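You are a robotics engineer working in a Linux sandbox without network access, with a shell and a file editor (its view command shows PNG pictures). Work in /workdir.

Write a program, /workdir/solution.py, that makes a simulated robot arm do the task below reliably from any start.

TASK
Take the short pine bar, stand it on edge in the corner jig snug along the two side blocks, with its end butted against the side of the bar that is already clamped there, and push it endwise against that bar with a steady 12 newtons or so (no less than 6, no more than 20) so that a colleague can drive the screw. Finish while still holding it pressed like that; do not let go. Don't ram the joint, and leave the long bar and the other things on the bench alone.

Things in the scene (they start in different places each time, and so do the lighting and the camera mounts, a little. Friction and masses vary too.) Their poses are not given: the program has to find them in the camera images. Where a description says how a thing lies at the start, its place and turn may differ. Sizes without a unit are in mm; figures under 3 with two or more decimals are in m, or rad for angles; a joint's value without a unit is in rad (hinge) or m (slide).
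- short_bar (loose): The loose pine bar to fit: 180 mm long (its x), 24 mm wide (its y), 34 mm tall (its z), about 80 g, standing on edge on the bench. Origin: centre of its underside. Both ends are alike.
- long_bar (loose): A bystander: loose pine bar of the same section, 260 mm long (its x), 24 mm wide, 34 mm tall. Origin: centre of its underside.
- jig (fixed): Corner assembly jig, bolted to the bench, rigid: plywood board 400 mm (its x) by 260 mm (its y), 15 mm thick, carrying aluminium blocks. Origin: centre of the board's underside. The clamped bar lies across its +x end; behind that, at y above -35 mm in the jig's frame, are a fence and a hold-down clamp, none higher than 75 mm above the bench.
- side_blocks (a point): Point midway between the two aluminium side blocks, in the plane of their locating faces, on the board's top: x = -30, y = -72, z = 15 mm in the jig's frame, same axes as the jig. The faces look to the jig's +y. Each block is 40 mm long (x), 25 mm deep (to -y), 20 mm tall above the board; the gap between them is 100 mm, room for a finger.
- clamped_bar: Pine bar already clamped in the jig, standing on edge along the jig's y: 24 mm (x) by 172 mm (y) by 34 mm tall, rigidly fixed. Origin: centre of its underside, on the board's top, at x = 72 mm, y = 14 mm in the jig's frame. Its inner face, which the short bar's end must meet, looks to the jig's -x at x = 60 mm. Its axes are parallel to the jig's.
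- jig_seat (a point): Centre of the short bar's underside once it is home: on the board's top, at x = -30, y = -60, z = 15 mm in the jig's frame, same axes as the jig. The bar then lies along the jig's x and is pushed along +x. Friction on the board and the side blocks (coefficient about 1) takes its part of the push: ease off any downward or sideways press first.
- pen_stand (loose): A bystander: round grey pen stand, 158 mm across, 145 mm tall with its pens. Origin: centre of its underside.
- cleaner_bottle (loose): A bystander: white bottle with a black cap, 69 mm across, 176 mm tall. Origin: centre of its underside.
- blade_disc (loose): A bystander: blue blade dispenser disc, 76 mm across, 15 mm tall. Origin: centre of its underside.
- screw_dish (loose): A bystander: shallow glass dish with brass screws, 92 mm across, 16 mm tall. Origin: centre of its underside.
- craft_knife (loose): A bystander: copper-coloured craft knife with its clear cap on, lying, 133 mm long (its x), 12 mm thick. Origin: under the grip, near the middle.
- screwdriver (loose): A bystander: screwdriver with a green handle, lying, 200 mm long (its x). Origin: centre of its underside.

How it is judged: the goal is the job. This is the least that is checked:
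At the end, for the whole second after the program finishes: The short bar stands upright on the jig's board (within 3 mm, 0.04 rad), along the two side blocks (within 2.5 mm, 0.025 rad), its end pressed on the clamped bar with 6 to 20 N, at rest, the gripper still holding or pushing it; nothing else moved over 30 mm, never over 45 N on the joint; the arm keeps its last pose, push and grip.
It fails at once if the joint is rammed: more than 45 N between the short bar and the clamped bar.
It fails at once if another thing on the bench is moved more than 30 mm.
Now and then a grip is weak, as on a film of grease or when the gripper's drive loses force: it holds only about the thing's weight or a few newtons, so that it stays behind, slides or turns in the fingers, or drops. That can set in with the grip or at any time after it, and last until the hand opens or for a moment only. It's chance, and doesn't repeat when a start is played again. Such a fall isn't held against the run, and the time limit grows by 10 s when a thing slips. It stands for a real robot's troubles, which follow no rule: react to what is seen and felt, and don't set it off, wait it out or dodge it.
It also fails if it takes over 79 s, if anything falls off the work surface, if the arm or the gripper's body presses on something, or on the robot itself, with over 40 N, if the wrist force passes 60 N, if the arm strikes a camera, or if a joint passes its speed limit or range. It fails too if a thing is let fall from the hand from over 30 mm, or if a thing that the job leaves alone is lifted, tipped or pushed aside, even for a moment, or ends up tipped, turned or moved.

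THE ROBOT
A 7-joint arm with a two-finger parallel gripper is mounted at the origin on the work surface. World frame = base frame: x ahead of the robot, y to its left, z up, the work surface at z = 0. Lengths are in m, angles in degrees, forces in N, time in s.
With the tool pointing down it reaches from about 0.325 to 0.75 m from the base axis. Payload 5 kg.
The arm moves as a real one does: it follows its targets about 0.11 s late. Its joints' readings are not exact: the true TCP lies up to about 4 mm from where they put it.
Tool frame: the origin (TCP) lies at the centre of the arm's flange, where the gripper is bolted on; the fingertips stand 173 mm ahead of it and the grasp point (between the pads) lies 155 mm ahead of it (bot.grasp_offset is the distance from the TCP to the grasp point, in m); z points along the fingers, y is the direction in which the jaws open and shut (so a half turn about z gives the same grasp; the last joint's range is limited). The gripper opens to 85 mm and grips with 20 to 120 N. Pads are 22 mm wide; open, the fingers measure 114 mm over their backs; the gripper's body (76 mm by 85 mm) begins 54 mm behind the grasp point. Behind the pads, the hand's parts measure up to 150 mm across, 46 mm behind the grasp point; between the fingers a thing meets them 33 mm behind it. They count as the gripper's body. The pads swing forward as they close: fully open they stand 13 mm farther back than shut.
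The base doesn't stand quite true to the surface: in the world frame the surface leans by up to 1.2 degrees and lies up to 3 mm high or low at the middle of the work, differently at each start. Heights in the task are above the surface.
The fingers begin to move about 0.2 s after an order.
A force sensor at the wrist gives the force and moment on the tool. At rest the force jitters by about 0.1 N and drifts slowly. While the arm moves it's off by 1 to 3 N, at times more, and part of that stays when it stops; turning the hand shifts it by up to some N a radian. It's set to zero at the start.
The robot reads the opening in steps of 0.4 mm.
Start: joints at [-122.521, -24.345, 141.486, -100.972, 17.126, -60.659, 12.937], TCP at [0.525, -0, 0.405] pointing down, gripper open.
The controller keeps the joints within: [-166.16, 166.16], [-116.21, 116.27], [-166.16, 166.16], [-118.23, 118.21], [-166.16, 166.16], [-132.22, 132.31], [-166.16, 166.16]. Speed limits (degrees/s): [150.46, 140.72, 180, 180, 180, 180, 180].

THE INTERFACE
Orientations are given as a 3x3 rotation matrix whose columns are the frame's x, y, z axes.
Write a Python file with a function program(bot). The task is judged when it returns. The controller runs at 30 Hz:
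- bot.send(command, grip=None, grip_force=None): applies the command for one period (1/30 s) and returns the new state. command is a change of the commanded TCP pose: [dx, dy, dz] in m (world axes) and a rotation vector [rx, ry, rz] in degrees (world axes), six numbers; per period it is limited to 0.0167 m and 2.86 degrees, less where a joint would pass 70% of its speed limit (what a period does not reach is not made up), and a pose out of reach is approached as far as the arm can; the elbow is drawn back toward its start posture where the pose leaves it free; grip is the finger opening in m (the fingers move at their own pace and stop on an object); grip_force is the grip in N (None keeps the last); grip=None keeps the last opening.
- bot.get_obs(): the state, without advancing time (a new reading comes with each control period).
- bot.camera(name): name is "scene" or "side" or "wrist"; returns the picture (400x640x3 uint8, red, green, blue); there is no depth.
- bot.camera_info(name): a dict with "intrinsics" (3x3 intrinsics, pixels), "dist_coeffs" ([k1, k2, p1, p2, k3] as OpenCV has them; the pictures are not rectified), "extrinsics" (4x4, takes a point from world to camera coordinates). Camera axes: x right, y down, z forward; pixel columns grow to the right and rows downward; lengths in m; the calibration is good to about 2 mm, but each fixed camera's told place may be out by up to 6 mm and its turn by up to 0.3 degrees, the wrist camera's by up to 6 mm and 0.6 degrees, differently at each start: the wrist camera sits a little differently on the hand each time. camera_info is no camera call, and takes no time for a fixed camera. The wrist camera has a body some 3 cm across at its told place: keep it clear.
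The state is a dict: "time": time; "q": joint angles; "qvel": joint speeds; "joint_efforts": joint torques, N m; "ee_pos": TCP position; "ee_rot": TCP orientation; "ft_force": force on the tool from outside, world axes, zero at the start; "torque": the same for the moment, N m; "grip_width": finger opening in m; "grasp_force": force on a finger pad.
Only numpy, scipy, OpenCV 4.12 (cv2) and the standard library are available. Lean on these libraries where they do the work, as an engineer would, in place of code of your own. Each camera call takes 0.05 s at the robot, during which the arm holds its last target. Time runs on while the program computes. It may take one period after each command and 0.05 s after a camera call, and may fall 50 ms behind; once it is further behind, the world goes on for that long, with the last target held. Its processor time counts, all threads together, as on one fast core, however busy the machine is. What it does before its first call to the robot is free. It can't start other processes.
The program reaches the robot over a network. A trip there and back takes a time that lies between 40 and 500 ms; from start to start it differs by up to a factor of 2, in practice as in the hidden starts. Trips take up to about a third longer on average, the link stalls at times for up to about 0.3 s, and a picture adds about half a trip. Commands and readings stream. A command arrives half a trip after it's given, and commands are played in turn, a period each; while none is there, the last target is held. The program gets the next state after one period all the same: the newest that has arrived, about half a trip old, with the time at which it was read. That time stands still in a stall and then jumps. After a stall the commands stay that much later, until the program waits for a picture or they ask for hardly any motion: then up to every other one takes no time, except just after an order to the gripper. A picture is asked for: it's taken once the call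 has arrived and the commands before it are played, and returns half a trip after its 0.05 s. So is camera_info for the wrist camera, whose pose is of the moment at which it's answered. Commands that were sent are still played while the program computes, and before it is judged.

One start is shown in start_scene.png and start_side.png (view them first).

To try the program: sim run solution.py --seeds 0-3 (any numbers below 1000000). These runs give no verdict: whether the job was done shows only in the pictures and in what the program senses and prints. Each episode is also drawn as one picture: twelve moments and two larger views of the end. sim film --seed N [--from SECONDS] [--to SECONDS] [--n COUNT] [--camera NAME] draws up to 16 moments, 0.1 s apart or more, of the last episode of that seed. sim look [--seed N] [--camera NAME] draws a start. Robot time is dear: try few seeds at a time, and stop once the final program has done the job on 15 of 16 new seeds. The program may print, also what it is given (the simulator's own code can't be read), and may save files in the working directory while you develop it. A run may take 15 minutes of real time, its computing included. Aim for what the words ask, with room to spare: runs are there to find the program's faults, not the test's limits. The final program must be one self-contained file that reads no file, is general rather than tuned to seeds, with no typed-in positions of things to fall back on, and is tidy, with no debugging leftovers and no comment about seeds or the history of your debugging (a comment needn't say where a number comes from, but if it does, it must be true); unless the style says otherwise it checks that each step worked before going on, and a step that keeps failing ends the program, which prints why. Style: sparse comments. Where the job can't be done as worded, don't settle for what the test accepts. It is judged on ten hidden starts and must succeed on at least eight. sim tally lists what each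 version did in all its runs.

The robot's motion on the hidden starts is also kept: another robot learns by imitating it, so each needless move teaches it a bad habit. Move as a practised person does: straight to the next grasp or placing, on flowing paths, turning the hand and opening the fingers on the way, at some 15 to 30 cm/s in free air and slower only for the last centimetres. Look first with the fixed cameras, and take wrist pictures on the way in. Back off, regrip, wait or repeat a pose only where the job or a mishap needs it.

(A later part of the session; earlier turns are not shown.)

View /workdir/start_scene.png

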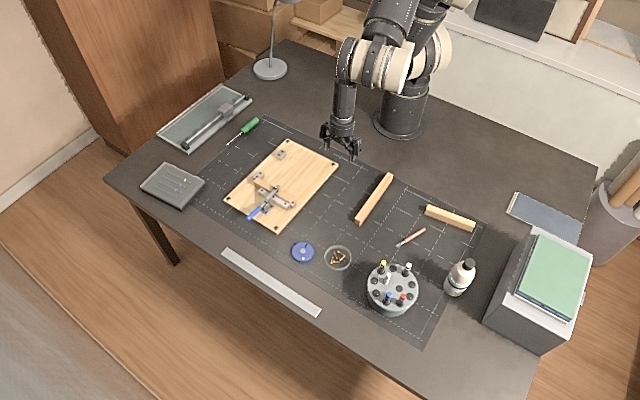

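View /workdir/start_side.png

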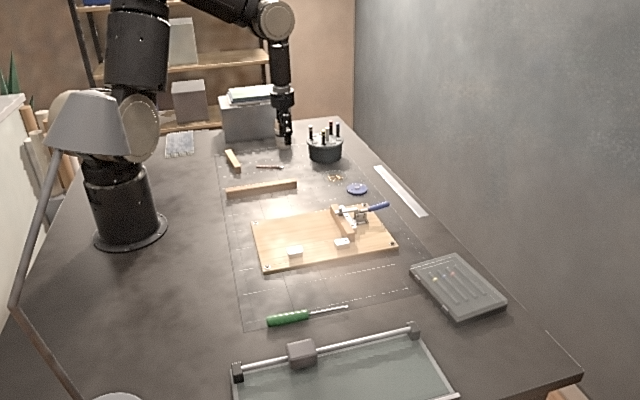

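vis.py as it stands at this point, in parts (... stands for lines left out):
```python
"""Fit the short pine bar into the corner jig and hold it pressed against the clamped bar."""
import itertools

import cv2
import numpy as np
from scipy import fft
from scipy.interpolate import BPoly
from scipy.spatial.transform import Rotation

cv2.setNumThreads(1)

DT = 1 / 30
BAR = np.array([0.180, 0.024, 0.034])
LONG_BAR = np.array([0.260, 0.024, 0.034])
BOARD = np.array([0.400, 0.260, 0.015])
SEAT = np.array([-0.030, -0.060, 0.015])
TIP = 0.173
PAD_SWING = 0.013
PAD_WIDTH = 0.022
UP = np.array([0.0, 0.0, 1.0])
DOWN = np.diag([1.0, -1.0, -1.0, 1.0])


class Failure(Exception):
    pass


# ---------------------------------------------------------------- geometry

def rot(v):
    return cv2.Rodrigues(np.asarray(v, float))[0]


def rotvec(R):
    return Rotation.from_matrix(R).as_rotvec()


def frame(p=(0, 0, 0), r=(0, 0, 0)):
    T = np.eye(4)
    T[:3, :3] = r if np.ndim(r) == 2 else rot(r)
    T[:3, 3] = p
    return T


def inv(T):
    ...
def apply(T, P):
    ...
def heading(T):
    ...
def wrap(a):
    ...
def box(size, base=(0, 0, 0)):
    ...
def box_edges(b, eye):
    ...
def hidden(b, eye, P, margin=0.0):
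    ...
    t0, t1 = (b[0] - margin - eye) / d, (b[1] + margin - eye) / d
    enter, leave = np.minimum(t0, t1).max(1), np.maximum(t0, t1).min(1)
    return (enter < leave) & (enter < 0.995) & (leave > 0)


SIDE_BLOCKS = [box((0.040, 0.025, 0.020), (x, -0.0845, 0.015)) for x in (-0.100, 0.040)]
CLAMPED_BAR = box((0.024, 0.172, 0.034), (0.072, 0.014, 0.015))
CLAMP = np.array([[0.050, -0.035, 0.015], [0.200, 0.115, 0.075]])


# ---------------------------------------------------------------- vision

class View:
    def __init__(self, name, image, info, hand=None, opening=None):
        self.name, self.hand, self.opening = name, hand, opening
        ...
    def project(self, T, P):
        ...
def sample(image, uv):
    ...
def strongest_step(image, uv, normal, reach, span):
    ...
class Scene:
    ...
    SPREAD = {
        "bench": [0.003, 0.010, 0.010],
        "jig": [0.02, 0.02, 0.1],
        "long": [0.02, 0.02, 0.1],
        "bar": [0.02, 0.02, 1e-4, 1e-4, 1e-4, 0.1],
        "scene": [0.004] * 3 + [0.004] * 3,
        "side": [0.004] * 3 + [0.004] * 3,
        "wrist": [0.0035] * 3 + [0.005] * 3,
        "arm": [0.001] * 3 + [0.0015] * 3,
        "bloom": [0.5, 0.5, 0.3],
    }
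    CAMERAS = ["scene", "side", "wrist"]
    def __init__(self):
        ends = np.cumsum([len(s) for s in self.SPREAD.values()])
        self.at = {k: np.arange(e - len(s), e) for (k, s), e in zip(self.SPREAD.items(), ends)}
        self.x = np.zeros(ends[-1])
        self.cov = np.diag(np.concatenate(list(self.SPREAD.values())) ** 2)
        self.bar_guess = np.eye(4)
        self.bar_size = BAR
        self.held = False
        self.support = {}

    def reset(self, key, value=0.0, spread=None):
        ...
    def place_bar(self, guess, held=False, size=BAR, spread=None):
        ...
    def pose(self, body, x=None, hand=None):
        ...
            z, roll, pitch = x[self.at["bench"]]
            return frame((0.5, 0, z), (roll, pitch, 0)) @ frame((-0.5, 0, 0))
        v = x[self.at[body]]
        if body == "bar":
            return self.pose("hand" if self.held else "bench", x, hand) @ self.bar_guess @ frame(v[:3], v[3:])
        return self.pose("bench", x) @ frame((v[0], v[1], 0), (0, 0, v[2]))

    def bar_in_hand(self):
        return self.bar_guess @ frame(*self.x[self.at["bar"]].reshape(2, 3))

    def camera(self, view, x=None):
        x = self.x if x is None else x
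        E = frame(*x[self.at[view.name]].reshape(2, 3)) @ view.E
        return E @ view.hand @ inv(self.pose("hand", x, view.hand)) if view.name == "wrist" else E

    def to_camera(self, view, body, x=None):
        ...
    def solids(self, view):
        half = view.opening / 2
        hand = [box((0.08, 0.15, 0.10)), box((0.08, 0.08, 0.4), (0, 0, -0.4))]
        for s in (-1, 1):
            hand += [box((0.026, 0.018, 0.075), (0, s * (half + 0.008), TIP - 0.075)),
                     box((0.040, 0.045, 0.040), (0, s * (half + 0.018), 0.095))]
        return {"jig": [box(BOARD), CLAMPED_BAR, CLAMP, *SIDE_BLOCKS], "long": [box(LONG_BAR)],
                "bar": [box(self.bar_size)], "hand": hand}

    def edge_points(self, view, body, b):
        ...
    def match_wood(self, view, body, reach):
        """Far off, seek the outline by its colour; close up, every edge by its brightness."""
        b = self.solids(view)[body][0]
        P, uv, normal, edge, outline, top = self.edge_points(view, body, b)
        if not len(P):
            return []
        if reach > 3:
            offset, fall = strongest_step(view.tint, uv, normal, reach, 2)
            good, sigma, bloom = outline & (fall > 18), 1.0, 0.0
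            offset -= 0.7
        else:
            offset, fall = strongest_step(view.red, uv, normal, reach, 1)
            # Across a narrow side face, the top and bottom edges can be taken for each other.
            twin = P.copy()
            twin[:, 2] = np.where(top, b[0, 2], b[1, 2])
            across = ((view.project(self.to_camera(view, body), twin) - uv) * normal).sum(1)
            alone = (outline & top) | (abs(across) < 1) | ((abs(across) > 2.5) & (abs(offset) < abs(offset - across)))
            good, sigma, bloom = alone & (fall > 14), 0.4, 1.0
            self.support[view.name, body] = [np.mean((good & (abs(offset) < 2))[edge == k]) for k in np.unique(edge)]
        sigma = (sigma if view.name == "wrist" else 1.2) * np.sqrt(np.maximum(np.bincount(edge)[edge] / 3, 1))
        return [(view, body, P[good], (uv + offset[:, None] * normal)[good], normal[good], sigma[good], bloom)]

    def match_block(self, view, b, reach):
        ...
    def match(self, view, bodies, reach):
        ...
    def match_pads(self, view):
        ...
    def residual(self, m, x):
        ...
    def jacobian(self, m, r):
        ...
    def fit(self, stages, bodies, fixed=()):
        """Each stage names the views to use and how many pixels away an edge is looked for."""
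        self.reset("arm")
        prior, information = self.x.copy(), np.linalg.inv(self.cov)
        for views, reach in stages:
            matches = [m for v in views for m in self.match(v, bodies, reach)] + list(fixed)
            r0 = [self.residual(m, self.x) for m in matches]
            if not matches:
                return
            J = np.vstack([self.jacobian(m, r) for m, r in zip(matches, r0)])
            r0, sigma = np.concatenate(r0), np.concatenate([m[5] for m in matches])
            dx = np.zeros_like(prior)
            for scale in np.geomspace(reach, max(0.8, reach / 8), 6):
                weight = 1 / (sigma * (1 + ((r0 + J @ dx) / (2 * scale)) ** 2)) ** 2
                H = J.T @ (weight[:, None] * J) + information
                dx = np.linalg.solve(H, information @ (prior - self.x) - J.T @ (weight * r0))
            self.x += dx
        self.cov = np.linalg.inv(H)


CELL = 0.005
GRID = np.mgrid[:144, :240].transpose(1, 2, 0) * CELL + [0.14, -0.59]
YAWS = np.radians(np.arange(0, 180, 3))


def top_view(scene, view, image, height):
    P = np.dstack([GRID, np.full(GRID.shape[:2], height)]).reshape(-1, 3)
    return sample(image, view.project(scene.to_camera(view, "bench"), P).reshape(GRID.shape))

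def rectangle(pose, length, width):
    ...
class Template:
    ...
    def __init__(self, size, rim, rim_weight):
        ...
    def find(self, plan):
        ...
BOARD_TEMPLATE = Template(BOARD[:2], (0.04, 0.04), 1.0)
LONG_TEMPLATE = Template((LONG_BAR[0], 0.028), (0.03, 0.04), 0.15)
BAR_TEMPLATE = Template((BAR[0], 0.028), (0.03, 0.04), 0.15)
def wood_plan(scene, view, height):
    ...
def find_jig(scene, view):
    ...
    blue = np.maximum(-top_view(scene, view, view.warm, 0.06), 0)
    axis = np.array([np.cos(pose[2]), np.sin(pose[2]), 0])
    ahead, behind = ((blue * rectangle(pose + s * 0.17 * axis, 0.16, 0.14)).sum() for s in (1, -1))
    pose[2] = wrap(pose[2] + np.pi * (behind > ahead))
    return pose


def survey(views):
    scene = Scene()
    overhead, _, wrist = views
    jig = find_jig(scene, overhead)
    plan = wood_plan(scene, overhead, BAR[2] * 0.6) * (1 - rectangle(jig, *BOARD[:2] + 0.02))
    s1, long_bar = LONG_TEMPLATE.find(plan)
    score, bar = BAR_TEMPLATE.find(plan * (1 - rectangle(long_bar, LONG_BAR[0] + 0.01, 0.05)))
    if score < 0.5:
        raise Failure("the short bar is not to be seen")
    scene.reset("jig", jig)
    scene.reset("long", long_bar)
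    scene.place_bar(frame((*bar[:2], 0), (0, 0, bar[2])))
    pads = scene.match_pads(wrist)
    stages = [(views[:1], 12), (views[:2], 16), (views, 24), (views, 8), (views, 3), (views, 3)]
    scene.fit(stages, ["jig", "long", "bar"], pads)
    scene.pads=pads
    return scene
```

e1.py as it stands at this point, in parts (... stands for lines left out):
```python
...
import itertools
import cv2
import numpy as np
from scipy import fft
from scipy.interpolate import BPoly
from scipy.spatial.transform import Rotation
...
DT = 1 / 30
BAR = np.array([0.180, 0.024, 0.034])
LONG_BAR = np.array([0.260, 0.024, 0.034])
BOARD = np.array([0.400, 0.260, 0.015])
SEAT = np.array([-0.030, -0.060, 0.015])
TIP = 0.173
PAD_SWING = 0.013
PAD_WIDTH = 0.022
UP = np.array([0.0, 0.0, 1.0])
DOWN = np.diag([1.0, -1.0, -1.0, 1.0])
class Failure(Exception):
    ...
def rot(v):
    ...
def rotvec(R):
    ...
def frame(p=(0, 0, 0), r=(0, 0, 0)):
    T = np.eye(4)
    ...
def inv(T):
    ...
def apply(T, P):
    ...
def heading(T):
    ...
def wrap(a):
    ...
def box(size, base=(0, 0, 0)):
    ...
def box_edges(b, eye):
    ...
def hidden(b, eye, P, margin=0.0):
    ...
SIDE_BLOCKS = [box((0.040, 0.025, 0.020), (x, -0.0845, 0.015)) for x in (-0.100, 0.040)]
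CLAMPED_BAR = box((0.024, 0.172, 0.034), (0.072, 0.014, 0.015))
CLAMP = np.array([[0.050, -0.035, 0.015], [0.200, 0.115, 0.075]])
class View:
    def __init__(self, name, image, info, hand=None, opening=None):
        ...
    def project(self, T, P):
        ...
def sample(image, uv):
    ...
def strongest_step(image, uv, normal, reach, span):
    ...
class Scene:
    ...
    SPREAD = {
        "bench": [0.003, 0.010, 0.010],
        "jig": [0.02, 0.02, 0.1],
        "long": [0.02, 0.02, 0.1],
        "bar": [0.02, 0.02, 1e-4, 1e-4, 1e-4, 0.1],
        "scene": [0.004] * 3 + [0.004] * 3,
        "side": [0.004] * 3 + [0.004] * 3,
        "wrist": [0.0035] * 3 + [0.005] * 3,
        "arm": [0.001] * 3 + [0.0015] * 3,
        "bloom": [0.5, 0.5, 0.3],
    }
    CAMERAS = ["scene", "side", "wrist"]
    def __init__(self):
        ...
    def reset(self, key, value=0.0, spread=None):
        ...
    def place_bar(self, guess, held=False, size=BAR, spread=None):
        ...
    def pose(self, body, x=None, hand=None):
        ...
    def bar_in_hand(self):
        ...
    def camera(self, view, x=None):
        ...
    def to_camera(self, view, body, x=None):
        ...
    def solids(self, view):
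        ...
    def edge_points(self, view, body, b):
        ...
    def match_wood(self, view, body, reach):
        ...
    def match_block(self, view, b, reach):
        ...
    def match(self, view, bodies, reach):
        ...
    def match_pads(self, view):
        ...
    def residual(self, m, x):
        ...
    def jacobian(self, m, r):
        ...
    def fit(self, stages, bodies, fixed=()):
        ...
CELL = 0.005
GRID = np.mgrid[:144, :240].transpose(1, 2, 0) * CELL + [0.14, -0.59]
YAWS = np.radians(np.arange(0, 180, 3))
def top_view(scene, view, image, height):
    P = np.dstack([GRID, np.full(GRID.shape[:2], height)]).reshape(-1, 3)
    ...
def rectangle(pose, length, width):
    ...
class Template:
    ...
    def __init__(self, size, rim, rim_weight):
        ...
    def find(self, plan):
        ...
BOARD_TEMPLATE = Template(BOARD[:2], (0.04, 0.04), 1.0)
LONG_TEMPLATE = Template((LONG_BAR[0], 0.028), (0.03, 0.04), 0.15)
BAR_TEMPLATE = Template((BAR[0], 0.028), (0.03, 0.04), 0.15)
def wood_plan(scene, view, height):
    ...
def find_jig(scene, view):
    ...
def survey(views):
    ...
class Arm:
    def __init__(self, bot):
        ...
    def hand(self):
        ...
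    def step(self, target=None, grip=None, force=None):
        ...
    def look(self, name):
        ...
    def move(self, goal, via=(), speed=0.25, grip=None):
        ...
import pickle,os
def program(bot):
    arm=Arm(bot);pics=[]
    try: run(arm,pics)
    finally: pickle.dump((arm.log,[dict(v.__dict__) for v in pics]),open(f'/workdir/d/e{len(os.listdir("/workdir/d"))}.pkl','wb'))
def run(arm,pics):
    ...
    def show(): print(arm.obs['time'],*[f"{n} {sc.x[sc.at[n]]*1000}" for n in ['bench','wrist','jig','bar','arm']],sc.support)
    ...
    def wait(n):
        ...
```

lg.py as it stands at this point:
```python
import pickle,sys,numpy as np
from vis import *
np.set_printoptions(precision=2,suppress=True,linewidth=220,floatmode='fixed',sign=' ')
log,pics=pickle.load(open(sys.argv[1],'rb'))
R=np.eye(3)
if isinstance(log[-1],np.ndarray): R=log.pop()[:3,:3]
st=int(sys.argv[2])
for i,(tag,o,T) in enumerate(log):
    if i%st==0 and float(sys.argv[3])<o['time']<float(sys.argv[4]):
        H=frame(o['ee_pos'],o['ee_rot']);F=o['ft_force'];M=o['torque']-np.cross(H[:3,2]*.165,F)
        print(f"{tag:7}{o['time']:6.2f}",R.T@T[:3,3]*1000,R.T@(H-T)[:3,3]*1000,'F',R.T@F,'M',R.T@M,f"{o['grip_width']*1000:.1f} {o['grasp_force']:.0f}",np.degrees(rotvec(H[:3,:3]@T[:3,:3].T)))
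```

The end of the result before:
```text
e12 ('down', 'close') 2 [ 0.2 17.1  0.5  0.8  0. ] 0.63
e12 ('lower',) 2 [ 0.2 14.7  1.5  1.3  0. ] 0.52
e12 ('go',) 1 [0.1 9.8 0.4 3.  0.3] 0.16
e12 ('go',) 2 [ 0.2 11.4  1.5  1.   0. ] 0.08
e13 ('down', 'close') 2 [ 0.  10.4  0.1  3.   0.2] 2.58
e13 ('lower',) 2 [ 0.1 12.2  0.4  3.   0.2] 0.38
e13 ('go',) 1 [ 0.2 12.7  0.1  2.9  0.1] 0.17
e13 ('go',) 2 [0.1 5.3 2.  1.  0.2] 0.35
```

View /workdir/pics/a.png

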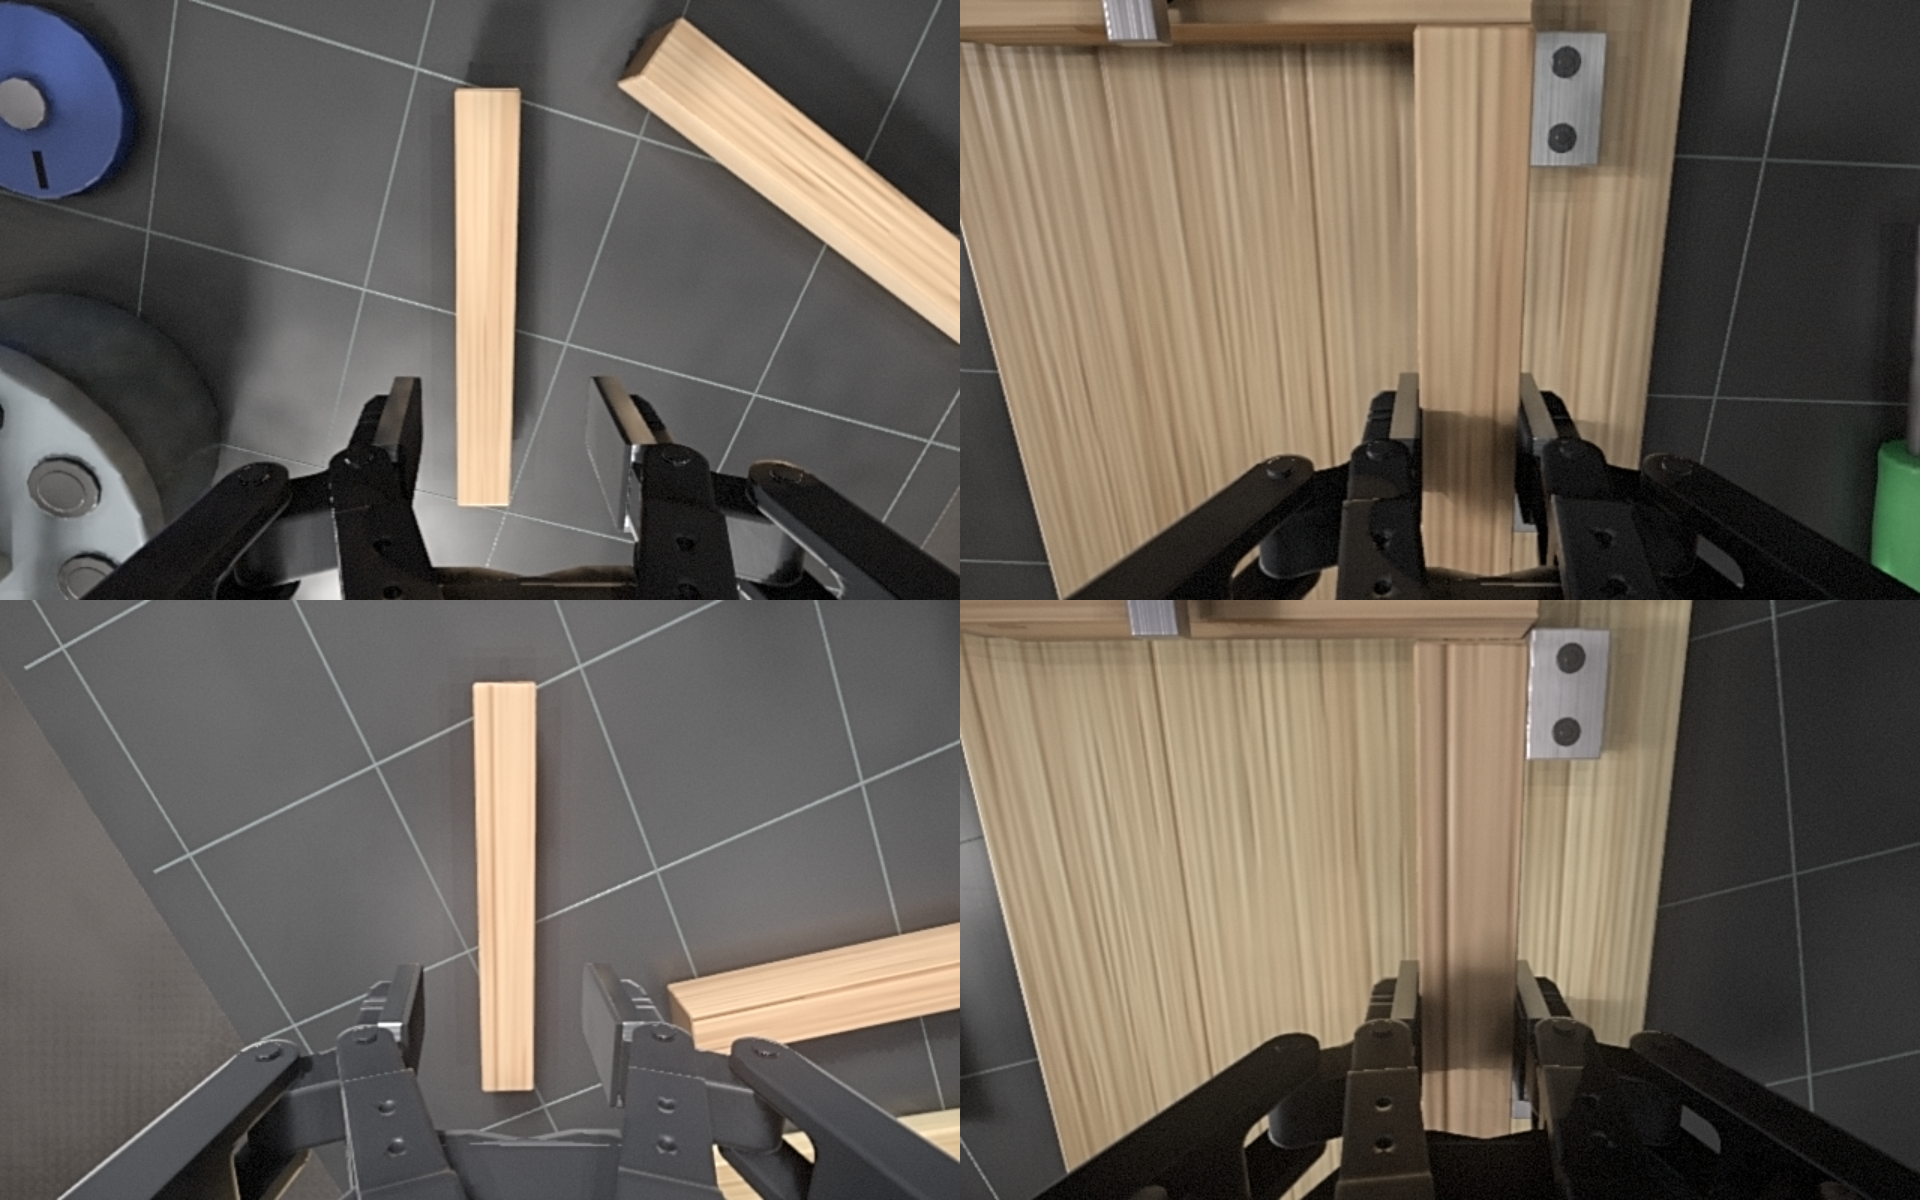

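```bash
cd /workdir; cat > t3.py <<'E'
import pickle,numpy as np
from vis import *
np.set_printoptions(precision=1,suppress=True,linewidth=200)
for f in ('e12','e13'):
    log,pics=pickle.load(open(f'd/{f}.pkl','rb'))
    for l in [l for l in log if isinstance(l,tuple)][:240:25]:
        o=l[1];p=o['ee_pos'];print(p*1000,np.degrees([heading(o['ee_rot']),np.arctan2(p[1],p[0])]),o['q'])
out=[]
def disc(r):
    n=int(r/CELL);return cv2.getStructuringElement(cv2.MORPH_ELLIPSE,(2*n+1,2*n+1))
for k in range(12):
    D=pickle.load(open(f'd/s{k}.pkl','rb'));o=D['obs']
    V=[View(n,*D[n],frame(o['ee_pos'],o['ee_rot']),o['grip_width']) for n in Scene.CAMERAS]
    sc=survey(V);v=V[0]
    rgb=top_view(sc,v,v.rgb,0.07);g=rgb[...,1];tint=top_view(sc,v,v.tint,0.07)
    free=1-rectangle(sc.x[sc.at['jig']],0.5,0.32)
    a=cv2.filter2D(np.clip(np.median(tint)-tint,0,40)*free,-1,disc(.075)/disc(.075).sum())
    b=cv2.morphologyEx(cv2.GaussianBlur(g*(tint<85),(0,0),1.5)*free,cv2.MORPH_OPEN,disc(.02))
    pa=np.unravel_index(a.argmax(),a.shape)
    b*=np.linalg.norm(GRID-GRID[pa],axis=2)>.1
    b[-8:]=0;b[:,-6:]=0;b[:,:6]=0;b=cv2.GaussianBlur(b,(0,0),3)
    pb=np.unravel_index(b.argmax(),a.shape)
    im=cv2.resize(rgb.astype('u1'),None,fx=2,fy=2)
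    cv2.circle(im,(int(pa[1]*2),int(pa[0]*2)),32,(255,0,0));cv2.circle(im,(int(pb[1]*2),int(pb[0]*2)),14,(0,255,0))
    bar=sc.pose('bar')[:2,3]
    print(k,a.max(),b.max(),np.median(g),GRID[pa]*1000,GRID[pb]*1000,bar*1000,np.linalg.norm([GRID[pa]-bar,GRID[pb]-bar],axis=1)*1000)
    out.append(im[...,::-1])
cv2.imwrite('pics/a.png',np.vstack([np.hstack(out[r*4:r*4+4]) for r in range(3)]))
E
python3 t3.py
```

View /workdir/pics/a.png

```text
[525.    0.  404.7] [0. 0.] [-122.5  -24.3  141.5 -101.    17.1  -60.7   12.9]
[536.4  51.9 370.2] [-20.6   5.5] [-118.4  -32.1  138.8  -99.8   24.7  -57.3   31.7]
[561.6 167.  291.3] [-65.9  16.6] [-112.9  -49.5  136.6  -91.9   39.7  -54.6   76. ]
[568.4 187.8 233.8] [-74.1  18.3] [-115.4  -53.8  143.7  -90.5   39.7  -48.3   86.7]
[569.5 189.8 181.1] [-74.1  18.4] [-118.6  -57.   150.6  -90.5   38.2  -41.7   88.5]
[569.6 189.8 181.2] [-74.   18.4] [-119.3  -56.2  152.4  -90.7   35.8  -41.1   90.3]
[560.1 150.  243.1] [-63.1  15. ] [-120.8  -46.5  152.6  -95.7   28.7  -43.9   81.5]
[520.1 -19.6 288.2] [-37.4  -2.2] [-135.1  -32.3  157.5 -108.4   18.3  -41.8   49.3]
[ 477.9 -197.4  280.6] [-11.5 -22.4] [-158.   -31.7  162.  -109.1   15.2  -40.6    6.5]
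[ 457.6 -285.4  239. ] [  3.1 -32. ] [-165.5  -42.6  154.  -104.2   28.9  -39.4  -31.4]
[525.    0.1 404.7] [0. 0.] [-122.5  -24.3  141.5 -101.    17.1  -60.7   12.9]
[504.7  67.  369.9] [19.8  7.6] [-117.5  -23.3  148.1 -106.8   15.3  -54.2    3.8]
[458.3 214.1 290. ] [63.8 25. ] [-110.2  -29.5  162.8 -110.3   13.2  -42.8  -18.9]
[458.4 223.5 233.9] [67. 26.] [-110.5  -37.4  163.4 -110.4   18.7  -35.5  -26.4]
[458.9 223.9 186. ] [67.3 26. ] [-111.   -44.4  163.3 -109.7   25.4  -30.1  -32.9]
[458.4 223.1 185.3] [67.2 26. ] [-110.5  -44.8  162.4 -109.6   26.7  -30.5  -34. ]
[470.9 173.9 264. ] [49.9 20.3] [-108.2  -36.7  150.9 -111.1   28.2  -39.9  -24.8]
[514.6  -8.  296.7] [15.9 -0.9] [-125.4  -37.9  141.5 -107.2   31.8  -47.2  -16.7]
[ 552.1 -156.3  249.3] [-14.  -15.8] [-148.1  -49.1  145.5  -95.2   35.2  -48.2   -4. ]
[ 556.8 -167.5  200. ] [-14.3 -16.7] [-152.4  -53.7  150.7  -93.6   34.9  -43.7   -3.9]
0 31.798897 220.58966 89.387695 [690. 500.] [755. 345.] [413.4 362.5] [308.9 342. ]
1 32.837986 131.09756 103.60156 [620. 500.] [745. 390.] [440.1 414.9] [199.  305.9]
2 33.341408 164.67897 102.595215 [785. 360.] [595. 490.] [412.3 311.7] [375.8 255.3]
3 34.09066 156.63493 98.890625 [760. 325.] [640. 485.] [568.8 189.3] [234.5 304.1]
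4 35.302002 153.89427 99.83496 [765. 350.] [615. 505.] [452.2 223.2] [337.5 325.5]
5 32.987858 216.02592 101.10156 [635. 485.] [695. 350.] [462.3 146.9] [379.7 308.9]
6 27.802439 108.07083 68.46875 [855.  80.] [410. 545.] [490.8 222.4] [391.  332.6]
7 34.434563 186.491 106.953125 [680. 475.] [755. 370.] [551.5 110.8] [386.2 329.6]
8 35.441925 147.06882 101.78516 [750. 345.] [595. 460.] [531.2  91.2] [335.1 374.2]
9 35.575905 134.72762 103.99902 [675. 520.] [745.  50.] [380.5 309.9] [361.8 447.7]
10 36.51919 150.68524 106.80859 [610. 515.] [685. 365.] [449.9 306.9] [262.6 242.2]
11 31.083267 167.1804 97.4375 [700. 385.] [685. 545.] [565.7 214.1] [217.4 351.8]
```

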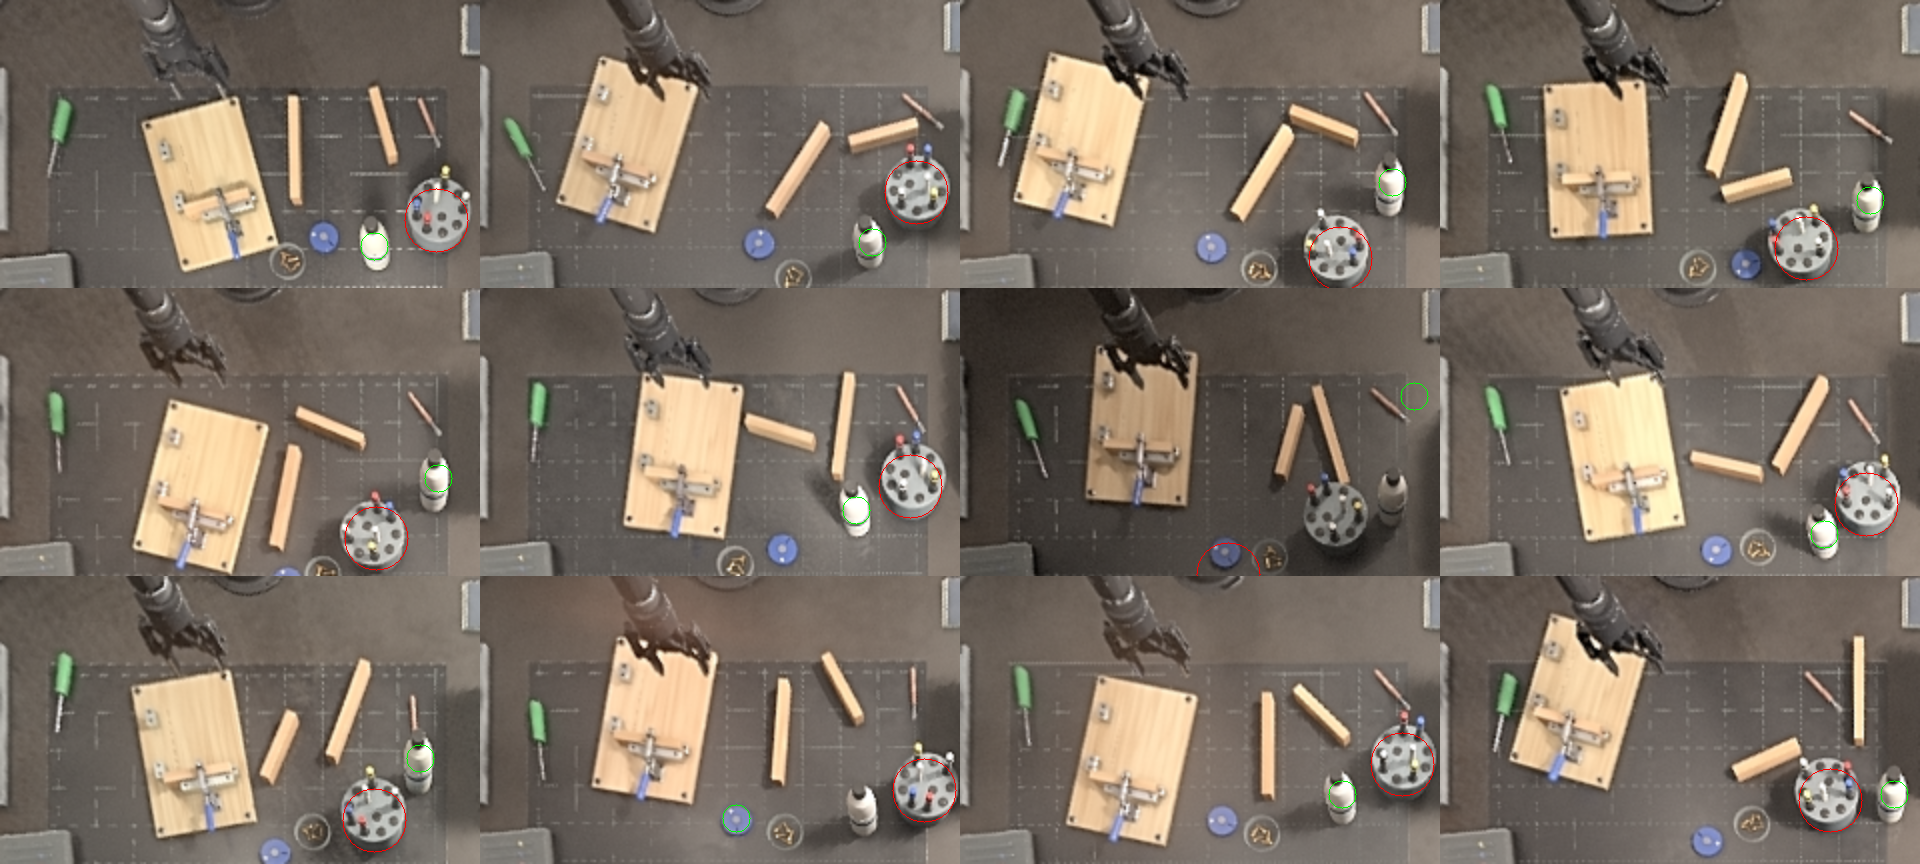

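```bash
cd /workdir; python3 - <<'E'
s=open('vis.py').read()
s=s.replace("from scipy.interpolate import BPoly\n","")
s=s.replace('''class Failure(Exception):
    pass
''','''class Failure(Exception):
    """The job cannot go on."""


class Dropped(Exception):
    """The fingers are empty."""


class Slipped(Exception):
    """The bar rests on the board, but the fingers do not hold it properly."""


class Bumped(Exception):
    """The hand or the bar met something too early."""
''')
s=s.replace('''LONG_BAR = np''','''LYING_BAR = BAR[[0, 2, 1]]
LONG_BAR = np''',1)
s=s.replace('''CLAMP = np.array([[0.050, -0.035, 0.015], [0.200, 0.115, 0.075]])
''','''CLAMP = np.array([[0.050, -0.035, 0.015], [0.250, 0.115, 0.075]])
JIG_SOLIDS = [box(BOARD), CLAMPED_BAR, CLAMP, *SIDE_BLOCKS]
''')
s=s.replace('''{"jig": [box(BOARD), CLAMPED_BAR, CLAMP, *SIDE_BLOCKS], "long": [box(LONG_BAR)],
                "bar": [box(self.bar_size)], "hand": hand}''','''{"jig": JIG_SOLIDS, "long": [box(LONG_BAR)], "bar": [box(self.bar_size)], "hand": hand}''')
s=s.replace('''            self.support[view.name, body] = [np.mean((good & (abs(offset) < 2))[edge == k]) for k in np.unique(edge)]
''','')
s=s.replace("        self.support = {}\n","        self.tall = []\n")
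s=s.replace('''    def bar_in_hand(self):
        return self.bar_guess @ frame(*self.x[self.at["bar"]].reshape(2, 3))
''','''    def reach(self, body, hand):
        """A body's pose as the arm's joint readings would have it, near the hand pose of the last fit."""
        return hand @ inv(self.pose("hand", hand=hand)) @ self.pose(body)
''')
s=s.replace('''        self.cov = np.linalg.inv(H)
''','''        self.cov = np.linalg.inv(H)

    def clearance(self, P):
        """Least distance from the points to the jig, the long bar and the tall bystanders."""
        gaps = []
        for body, boxes in (("jig", JIG_SOLIDS), ("long", [box(LONG_BAR)])):
            Q = apply(inv(self.pose(body)), P)
            gaps += [np.linalg.norm(Q - np.clip(Q, *b), axis=1).min() for b in boxes]
        for centre, radius, height in self.tall:
            gaps.append(np.maximum(np.linalg.norm(P[:, :2] - centre, axis=1) - radius, P[:, 2] - height).min())
        return min(gaps)
''')
i=s.index('def survey')
s=s[:i]+'''def find_tall_things(scene, view, jig):
    """The grey pen stand and the white bottle, each as (centre, radius with a margin, height)."""
    def blob(plan, radius):
        sigma = radius / CELL / 2
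        score = cv2.GaussianBlur(plan, (0, 0), sigma) - cv2.GaussianBlur(plan, (0, 0), 2 * sigma)
        return GRID[np.unravel_index(score.argmax(), score.shape)]

    tint, light = top_view(scene, view, view.tint, 0.07), top_view(scene, view, view.red, 0.07)
    free = 1 - rectangle(jig, *BOARD[:2] + 0.1)
    stand = blob(np.clip(np.median(tint) - tint, 0, 30) * (tint > -40) * free, 0.079)
    free *= np.linalg.norm(GRID - stand, axis=2) > 0.1
    bottle = blob(np.maximum(light - np.median(light), 0) * (tint > 0) * (tint < 85) * free, 0.035)
    return [(stand, 0.079 + 0.02, 0.145), (bottle, 0.035 + 0.02, 0.176)]


def find_bars(scene, view, jig):
    """Both readings of which bar is which, as (short, long), the likelier first."""
    plan = wood_plan(scene, view, BAR[2] * 0.6) * (1 - rectangle(jig, *BOARD[:2] + 0.02))

    def without(pose):
        return plan * (1 - rectangle(pose, LONG_BAR[0] + 0.01, 0.05))

    _, long_bar = LONG_TEMPLATE.find(plan)
    score, short_bar = BAR_TEMPLATE.find(without(long_bar))
    if score < 0.4:
        raise Failure("the two loose bars are not to be seen")
    return [(short_bar, long_bar), (BAR_TEMPLATE.find(without(short_bar))[1], short_bar)]


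def survey(views, reading=0):
    scene = Scene()
    overhead, _, wrist = views
    jig = find_jig(scene, overhead)
    short_bar, long_bar = find_bars(scene, overhead, jig)[reading]
    scene.reset("jig", jig)
    scene.reset("long", long_bar)
    scene.place_bar(frame((*short_bar[:2], 0), (0, 0, short_bar[2])))
    stages = [(views[:1], 12), (views[:2], 16), (views, 24), (views, 8), (views, 3), (views, 3)]
    scene.fit(stages, ["jig", "long", "bar"], scene.match_pads(wrist))
    scene.tall = find_tall_things(scene, overhead, jig)
    return scene


def ends_show(scene, view):
    """Whether the wood stops where the short bar's ends should be."""
    x = np.array([[-0.082], [-0.102], [0.082], [0.102]]) + np.linspace(-0.003, 0.003, 5)
    P = np.stack([x, 0 * x, 0 * x + BAR[2]], -1).reshape(-1, 3)
    tint = sample(view.tint, view.project(scene.to_camera(view, "bar"), P).reshape(4, 5, 2)).mean(1)
    return tint[[0, 2]].min() > 50 and np.linalg.norm(scene.x[scene.at["bar"]][:2]) < 0.06, tint


def frames(p, pitch, yaw):
    T = np.tile(np.eye(4), (len(p), 1, 1))
    T[:, :3, :3] = Rotation.from_euler("yz", np.stack([pitch, yaw], 1)).as_matrix()
    T[:, :3, 3] = p
    return T


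def top_face_contrast(view, image, T, size, span):
    """For each bar pose T in camera axes, the colour step across the four edges of its top face."""
    along, across = np.linspace(-0.45, 0.45, 10), np.linspace(-0.3, 0.3, 3)
    P = np.array([(t, s, 1) for s in (-0.5, 0.5) for t in along] + [(s, t, 1) for s in (-0.5, 0.5) for t in across])
    C = (P * size) @ T[:, :3, :3].transpose(0, 2, 1) + T[:, None, :3, 3]
    uv = view.project(np.eye(4), C.reshape(-1, 3)).reshape(len(T), -1, 2)
    total = 0
    for part, weight in ((slice(0, 10), 1), (slice(10, 20), 1), (slice(20, 23), 0.4), (slice(23, 26), 0.4)):
        points = uv[:, part]
        normal = (points[:, -1:] - points[:, :1])[..., ::-1] * [1, -1]
        normal *= span / (np.linalg.norm(normal, axis=2, keepdims=True) + 1e-9)
        step = sample(image, points + normal) - sample(image, points - normal)
        total += weight * np.sqrt(np.nan_to_num(np.sqrt((step ** 2).sum(2)))).mean(1)
    return total / 2.8
'''
open('vis.py','w').write(s)
E
cat > arm.py <<'E'


# ---------------------------------------------------------------- motion

def ease(length, speed, blend):
    """Progress from 0 to 1, period by period. The long tail keeps the arm from overshooting."""
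    t = np.linspace(0, 1, round(blend / DT) + 2)[1:-1]
    v = np.convolve(np.ones(int(length / speed / DT) + 1), t * (1 - t) ** 2.5)
    return np.cumsum(v) / v.sum()


def plan(start, goal, speed=0.27, blend=0.8, top=None):
    """Poses from start to goal: in a straight line, or arching over the height top."""
    shift = (goal - start)[:3, 3]
    turn = rotvec(goal[:3, :3] @ start[:3, :3].T)
    rise = fall = np.zeros(3)
    if top is not None:
        rise, fall = UP * max(top - start[2, 3], 0), UP * min(goal[2, 3] - top, 0)
    shift = shift - rise - fall
    up, down = (ease(abs(v[2]), 0.2, 0.7) for v in (rise, fall))
    across = ease(max(np.linalg.norm(shift), np.linalg.norm(turn) * speed / 1.1), speed, blend)
    leave = np.searchsorted(up * rise[2], rise[2] - 0.025)
    sink = leave + np.searchsorted(across, 1 - 0.06 / max(np.linalg.norm(shift), 0.06))
    n = max(leave + len(across), sink + len(down) if fall.any() else 0, len(up) if rise.any() else 0)
    a, b, c = (np.pad(s, (k, n), constant_values=(0, 1))[:n] for s, k in ((up, 0), (across, leave), (down, sink)))
    return [frame(start[:3, 3] + i * rise + j * shift + k * fall, rot(j * turn) @ start[:3, :3])
            for i, j, k in zip(a, b, c)]


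class Arm:
    def __init__(self, bot):
        self.bot = bot
        self.obs = bot.get_obs()
        self.target = self.hand
        self.stale = 0
        self.lens = dict(bot.camera_info("wrist"))
        self.mount = self.lens["extrinsics"] @ self.hand

    @property
    def hand(self):
        return frame(self.obs["ee_pos"], self.obs["ee_rot"])

    @property
    def force(self):
        return np.asarray(self.obs["ft_force"])

    @property
    def opening(self):
        return self.obs["grip_width"]

    def step(self, target=None, grip=None):
        target = self.target if target is None else target
        turn = np.degrees(rotvec(target[:3, :3] @ self.target[:3, :3].T))
        obs = self.bot.send([*(target - self.target)[:3, 3], *turn], grip=grip, grip_force=GRIP_FORCE)
        self.stale = 0 if obs["time"] > self.obs["time"] else self.stale + 1
        self.obs, self.target = obs, target

    def wait_for(self, done, seconds, grip=None):
        for _ in range(round(seconds / DT)):
            self.step(grip=grip)
            if done():
                return True
        return False

    def follow(self, path, grip=None, holding=False, limit=15.0):
        """Run through the poses, but stop if the bar is lost or the force changes by more than limit."""
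        rest = self.force
        for pose in path:
            before = self.target
            self.step(pose, grip)
            if holding and self.opening < BAR[1] - 0.006:
                lost_at = self.hand
                self.brake(before)
                raise Dropped(lost_at)
            if np.linalg.norm(self.force - rest) > limit and np.linalg.norm(self.force) > limit:
                self.follow(plan(self.target, frame(UP * 0.02) @ self.hand, blend=0.3), limit=np.inf)
                raise Bumped

    def brake(self, before):
        shift = (self.target - before)[:3, 3]
        for k in np.linspace(1, 0, 9)[1:] ** 2:
            self.step(frame(k * shift) @ self.target)

    def look(self, name):
        image = self.bot.camera(name)
        self.obs = self.bot.get_obs()
        if name != "wrist":
            return View(name, image, self.bot.camera_info(name), self.hand, self.opening)
        return View(name, image, dict(self.lens, extrinsics=self.mount @ inv(self.hand)), self.hand, self.opening)

    def check_arrival(self):
        """Where a joint limit held the arm back, go on from the pose it did reach."""
        def arrived():
            error = inv(self.target) @ self.hand
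            return np.linalg.norm(error[:3, 3]) < 0.003 and np.linalg.norm(rotvec(error[:3, :3])) < 0.008

        if not arrived() and not self.wait_for(arrived, 0.8):
            self.target = self.hand


# ---------------------------------------------------------------- seating by touch

class Seating:
    """Feels the held bar into the seat. Positions and forces are in the seat's frame."""

    END = 0.085
    TOUCH = 2.0
    GAIN = np.array([0.10e-3, 0.08e-3, 0.035e-3])

    def __init__(self, arm, seat, hold):
        self.arm, self.seat, self.hold = arm, seat, hold
        self.ends = self.ends_of(arm.target)
        self.recent = collections.deque(maxlen=3)
        self.zero = np.zeros(6)
        for _ in range(3):
            self.step()
        self.zero = np.mean(self.recent, axis=0)

    def ends_of(self, hand):
        """The front and rear end of the bar's underside, each measured from its place when home."""
        home = np.array([[self.END, 0, 0], [-self.END, 0, 0]])
        return apply(inv(self.seat) @ hand @ inv(self.hold), home) - home

    def step(self, velocity=0.0):
        arm = self.arm
        if arm.stale < 2:
            self.ends += velocity * DT
        slope = (self.ends[0] - self.ends[1]) / (2 * self.END)
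        arm.step(self.seat @ frame(self.ends.mean(0), (0, -slope[2], slope[1])) @ self.hold)
        if arm.opening < BAR[1] - 0.006:
            raise Dropped(arm.hand)
        lever = (arm.hand @ inv(self.hold) - arm.hand)[:3, 3]
        moment = arm.obs["torque"] - np.cross(lever, arm.force)
        self.recent.append(np.append(arm.force @ self.seat[:3, :3], moment @ self.seat[:3, :3]))
        self.force, self.moment = (np.mean(list(self.recent)[-2:], axis=0) - self.zero).reshape(2, 3)

    def regulate(self, wanted):
        return np.clip(self.GAIN * (self.force - wanted), -0.002, 0.002)

    def touch(self, axis, speed, slack):
        """Move each end of the bar along -axis until it touches, and leave it there without pressure."""
        touched = np.zeros(2, bool)
        while not touched.all():
            velocity = np.zeros((2, 3))
            velocity[~touched, axis] = -speed
            if axis == 1:
                velocity[:, 2] = self.regulate(REST_FORCE)[2]
            self.step(velocity)
            tipping = (self.moment[2] if axis == 1 else -self.moment[1]) / self.END
            load = (self.force[axis] + np.array([tipping, -tipping])) / 2
            friction = abs(self.force[2]) / 2 if axis == 1 else 0.0
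            fresh = ~touched & (load > self.TOUCH + friction)
            self.ends[fresh, axis] = self.ends_of(self.arm.hand)[fresh, axis] + 0.0001
            touched |= fresh
            if self.ends[:, axis].min() < -slack or self.force[axis] > 25 and not touched.any():
                raise Slipped

    def press(self, slack):
        """Slide up to the clamped bar and push until the force stays at PUSH."""
        wanted = np.array([-PUSH, REST_FORCE, REST_FORCE])
        contact, steady = None, collections.deque(maxlen=21)
        for _ in range(round(14 / DT)):
            velocity = self.regulate(wanted)
            if contact is None:
                velocity[0] = 0.003
            self.step(velocity)
            push, drag, x = -self.force[0], abs(self.force[1:]).sum(), self.ends[:, 0].mean()
            if contact is None and push > min(2.5 + drag, 8):
                contact = x
            if x > (slack if contact is None else contact + (0.002 if push < 7 else 0.0035)):
                raise Slipped
            steady.append(self.force - wanted)
            if len(steady) == steady.maxlen and (np.abs(steady).max(0) < [1.5, 2, 2]).all() \
                    and abs(np.mean(steady, axis=0)[0]) < 0.8:
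                return push
        raise Slipped


# ---------------------------------------------------------------- the job

class Job:
    def __init__(self, bot):
        self.arm = Arm(bot)
        self.start_views = [self.arm.look(name) for name in Scene.CAMERAS]
        self.scene = survey(self.start_views)
        self.hold = HOLD

    def facing(self, bar):
        """The bar's pose with that end forward which asks least turning, within the last joint's range."""
        arm = self.arm
        now, last = heading(arm.target), heading(self.scene.pose("jig"))
        swing = np.arctan2(bar[1, 3], bar[0, 3]) - np.arctan2(arm.target[1, 3], arm.target[0, 3])

        def cost(T):
            turn = wrap(heading(T) - now)
            joint = arm.obs["q"][6] + np.degrees(swing - turn)
            return abs(turn) + abs(wrap(heading(T) - last)) + 10 * (abs(joint) > 150)

        return min((bar, bar @ frame(r=(0, 0, np.pi))), key=cost)

    def find_short_bar(self):
        arm = self.arm
        for reading in range(2):
            if reading:
                self.scene = survey(self.start_views, reading)
            above = self.facing(self.scene.pose("bar")) @ frame(UP * 0.10) @ HOLD
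            arm.follow(plan(arm.target, above), grip=BAR[1] + FINGER_GAP)
            view = arm.look("wrist")
            self.scene.fit([([view], reach) for reach in (20, 8, 3, 3)], ["bar", "long"])
            ok,tint=ends_show(self.scene, view)
            print('ends',ok,tint)
            if ok:
                return self.scene.reach("bar", view.hand)
        raise Failure("neither loose bar has the short bar's length")

    def grasp(self, bar):
        """Come down on the bar near its middle, where the fingers have most room, and close."""
        arm, bar = self.arm, self.facing(bar)
        fingers = np.array(list(itertools.product((-0.012, 0, 0.012), (-0.034, -0.022, 0.022, 0.034), (0.026,))))
        shift = max((0, -0.008, 0.008, -0.016, 0.016, -0.028),
                    key=lambda s: min(self.scene.clearance(apply(bar, fingers + (HOLD[0, 3] + s, 0, 0))), 0.004))
        self.hold = frame((shift, 0, 0)) @ HOLD
        arm.check_arrival()
        goal = bar @ self.hold
        aside = plan(arm.target, frame(UP * (arm.target - goal)[2, 3]) @ goal, blend=0.5)
        down = ease((arm.target - goal)[2, 3], 0.2, 1.0)
        drop = (goal - arm.target)[2, 3]
        arm.follow([frame(UP * drop * s) @ aside[min(k, len(aside) - 1)] for k, s in enumerate(down)] + [goal])
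        self.close()

    def close(self):
        arm = self.arm
        arm.wait_for(lambda: arm.obs["grasp_force"] > GRIP_FORCE / 2 or arm.opening < BAR[1] - 0.006, 1.2, grip=0.0)
        if abs(arm.opening - BAR[1]) > 0.004:
            raise Dropped(arm.hand)

    def carry(self):
        """Take the lowest arch that keeps the bar clear of everything, to just above the seat."""
        arm, scene = self.arm, self.scene
        goal = scene.pose("jig") @ frame(SEAT + HOVER) @ self.hold
        underside = np.array(list(itertools.product(np.linspace(-0.09, 0.09, 10), (-0.012, 0.012), (0,))))
        underside = apply(inv(self.hold), underside)
        for lift in (0.0, 0.04, 0.08, 0.16):
            path = plan(arm.target, goal, top=max(goal[2, 3], arm.target[2, 3] + 0.05) + lift)
            under_way = [T for T in path[::2] if np.linalg.norm((T - path[0])[:2, 3]) > 0.005] + [goal]
            if scene.clearance(np.vstack([apply(T, underside) for T in under_way])) > 0.01:
                break
        print('lift',lift)
        arm.follow(path, holding=True)

    def inspect(self):
        """Measure the jig from close by, and see whether the bar has moved in the fingers."""
        arm, scene = self.arm, self.scene
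        view = arm.look("wrist")
        scene.place_bar(inv(self.hold), held=True)
        scene.fit([([view], reach) for reach in (8, 8, 3, 3)], ["jig"])
        self.seat = scene.reach("jig", view.hand) @ frame(SEAT)
        arm.check_arrival()

    def run(self):
        arm=self.arm
        self.grasp(self.find_short_bar())
        self.carry()
        self.inspect()
        arm.follow(plan(arm.target, self.seat @ frame(NEAR) @ self.hold, speed=0.08, blend=0.9), holding=True, limit=5)
        seating = Seating(arm, self.seat, self.hold)
        seating.touch(2, 0.0015, 0.004)
        print('z',seating.ends*1000,arm.obs['time'])
        seating.touch(1, 0.003, 0.004)
        print('y',seating.ends*1000,arm.obs['time'])
        f=seating.press(0.005)
        print('x',seating.ends*1000,arm.obs['time'],seating.force,seating.moment)


def program(bot):
    try:
        Job(bot).run()
    except Failure as reason:
        print("Stopped:", reason)
E
python3 - <<'E'
s=open('/workdir/vis.py').read()
s=s.replace("import itertools","import collections\nimport itertools")
s=s.replace("DOWN = np.diag([1.0, -1.0, -1.0, 1.0])\n","""
# The hand in the frame of the bar it holds: pointing down, fingertips 9 mm above the underside.
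HOLD = np.array([[1, 0, 0, 0.004], [0, -1, 0, 0], [0, 0, -1, TIP + 0.009], [0, 0, 0, 1]])
FINGER_GAP = 0.014
GRIP_FORCE = 80.0
HOVER = np.array([-0.015, 0.010, 0.048])
NEAR = np.array([-0.004, 0.003, 0.003])
PUSH = 12.5
REST_FORCE = 0.8
""")
open('/workdir/vis.py','w').write(s)
E
cat > dev.py <<'E'

import pickle,os,traceback
np.set_printoptions(precision=2,suppress=True,linewidth=200,legacy='1.25')
_p=program;LOG=[];PICS=[];JOB=[];TAG=['']
def _wrap(cls,name):
    f=getattr(cls,name)
    def g(self,*a,**k):
        old=TAG[0];TAG[0]=name
        if cls is Job: JOB[:]=[self]
        try: return f(self,*a,**k)
        except (Dropped,Slipped,Bumped) as e:
            if not hasattr(e,'seen'): print('EXC',type(e).__name__,name,self.arm.obs['time']);e.seen=1
            raise
        finally:
            TAG[0]=old
            if cls is Seating: print(name,f"{self.arm.obs['time']:.1f}",(self.ends*1000).ravel(),self.force,self.moment)
    setattr(cls,name,g)
for n in [n for n in Job.__dict__ if not n.startswith('_') and n!='facing']: _wrap(Job,n)
for n in ('touch','press'): _wrap(Seating,n)
_s=Arm.step
def step(self,target=None,grip=None):
    _s(self,target,grip);LOG.append((TAG[0],self.obs,self.target))
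Arm.step=step
_l=Arm.look
def look(self,n):
    v=_l(self,n);PICS.append((v.name,v.rgb.astype('u1'),dict(intrinsics=v.K,dist_coeffs=v.dist,extrinsics=v.E),v.hand,v.opening,TAG[0]));return v
Arm.look=look
def program(bot):
    k=len(os.listdir('/workdir/d'));print('log',k)
    try:
        _p(bot)
        arm=JOB[0].arm;TAG[0]='after';F=[]
        for i in range(33): arm.step();F.append(arm.force@JOB[0].seat[:3,:3])
        print('after',F[0],np.min(F,0),np.max(F,0));arm.look('wrist')
    except Exception: traceback.print_exc(limit=-2,file=__import__('sys').stdout)
    finally:
        j=JOB[0]
        q=np.array([l[1]['q'] for l in LOG]);print('qmax',abs(q).max(0).round(),{t:round(max(np.linalg.norm(l[1]['ft_force']) for l in LOG if l[0]==t)) for t in dict.fromkeys(l[0] for l in LOG)})
        pickle.dump((LOG+[getattr(j,'seat',np.eye(4))],PICS,dict(j.scene.__dict__),j.hold),open(f'/workdir/d/e{k}.pkl','wb'))
E
sed -i "s/^log,pics=pickle.load(open(sys.argv\[1\],'rb'))/log,pics=pickle.load(open(sys.argv[1],'rb'))[:2]/" lg.py
sed -i "/print('[xyz]',seating/d" arm.py
cat vis.py arm.py dev.py > e1.py; sim run e1.py --seeds 1-3
```

```text
seed 1: ran (7.69 s, 0.72 s of it while the program computed)
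  peaks (forces smoothed over 0.04 s; joint_speed as a share of its limit): {'wrist_N': 36.59, 'joint_speed': 0.18}
  printed:
    log 14
    ends True [110.    25.53 107.63  19.19]
    lift 0.16
    EXC Bumped carry 6.2333
    Traceback (most recent call last):
      File "/workdir/e1.py", line 739, in carry
        arm.follow(path, holding=True)
        ~~~~~~~~~~^^^^^^^^^^^^^^^^^^^^
      File "/workdir/e1.py", line 567, in follow
        raise Bumped
    program.Bumped
    qmax [123.  49. 159. 108.  29.  61.  32.] {'find_short_bar': 2, 'grasp': 2, 'close': 55, 'carry': 35}
seed 2: ran (8.72 s, 1.34 s of it while the program computed)
  peaks (forces smoothed over 0.04 s; joint_speed as a share of its limit): {'wrist_N': 29.56, 'joint_speed': 0.16}
  printed:
    log 14
    ends True [110.     3.2  110.     2.95]
    lift 0.16
    EXC Bumped carry 7.1417
    Traceback (most recent call last):
      File "/workdir/e1.py", line 739, in carry
        arm.follow(path, holding=True)
        ~~~~~~~~~~^^^^^^^^^^^^^^^^^^^^
      File "/workdir/e1.py", line 567, in follow
        raise Bumped
    program.Bumped
    qmax [123.  45. 163. 112.  26.  61.  25.] {'find_short_bar': 2, 'grasp': 2, 'close': 38, 'carry': 18}
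seed 3: ran (13.72 s, 1.26 s of it while the program computed)
  peaks (forces smoothed over 0.04 s; joint_speed as a share of its limit): {'wrist_N': 27.17, 'joint_speed': 0.41}
  printed:
    log 14
    ends True [100.52   4.72 108.8    5.7 ]
    lift 0.16
    EXC Bumped run 12.2833
    Traceback (most recent call last):
      File "/workdir/e1.py", line 755, in run
        arm.follow(plan(arm.target, self.seat @ frame(NEAR) @ self.hold, speed=0.08, blend=0.9), holding=True, limit=5)
        ~~~~~~~~~~^^^^^^^^^^^^^^^^^^^^^^^^^^^^^^^^^^^^^^^^^^^^^^^^^^^^^^^^^^^^^^^^^^^^^^^^^^^^^^^^^^^^^^^^^^^^^^^^^^^^^
      File "/workdir/e1.py", line 567, in follow
        raise Bumped
    program.Bumped
    qmax [166.  57. 156. 104.  41.  65.  98.] {'find_short_bar': 2, 'grasp': 2, 'close': 43, 'carry': 12, 'run': 16}
seed 1 drawn, picture: /workdir/pics/film_17_1.png
seed 2 drawn, picture: /workdir/pics/film_17_2.png
seed 3 drawn, picture: /workdir/pics/film_17_3.png
3 run
```

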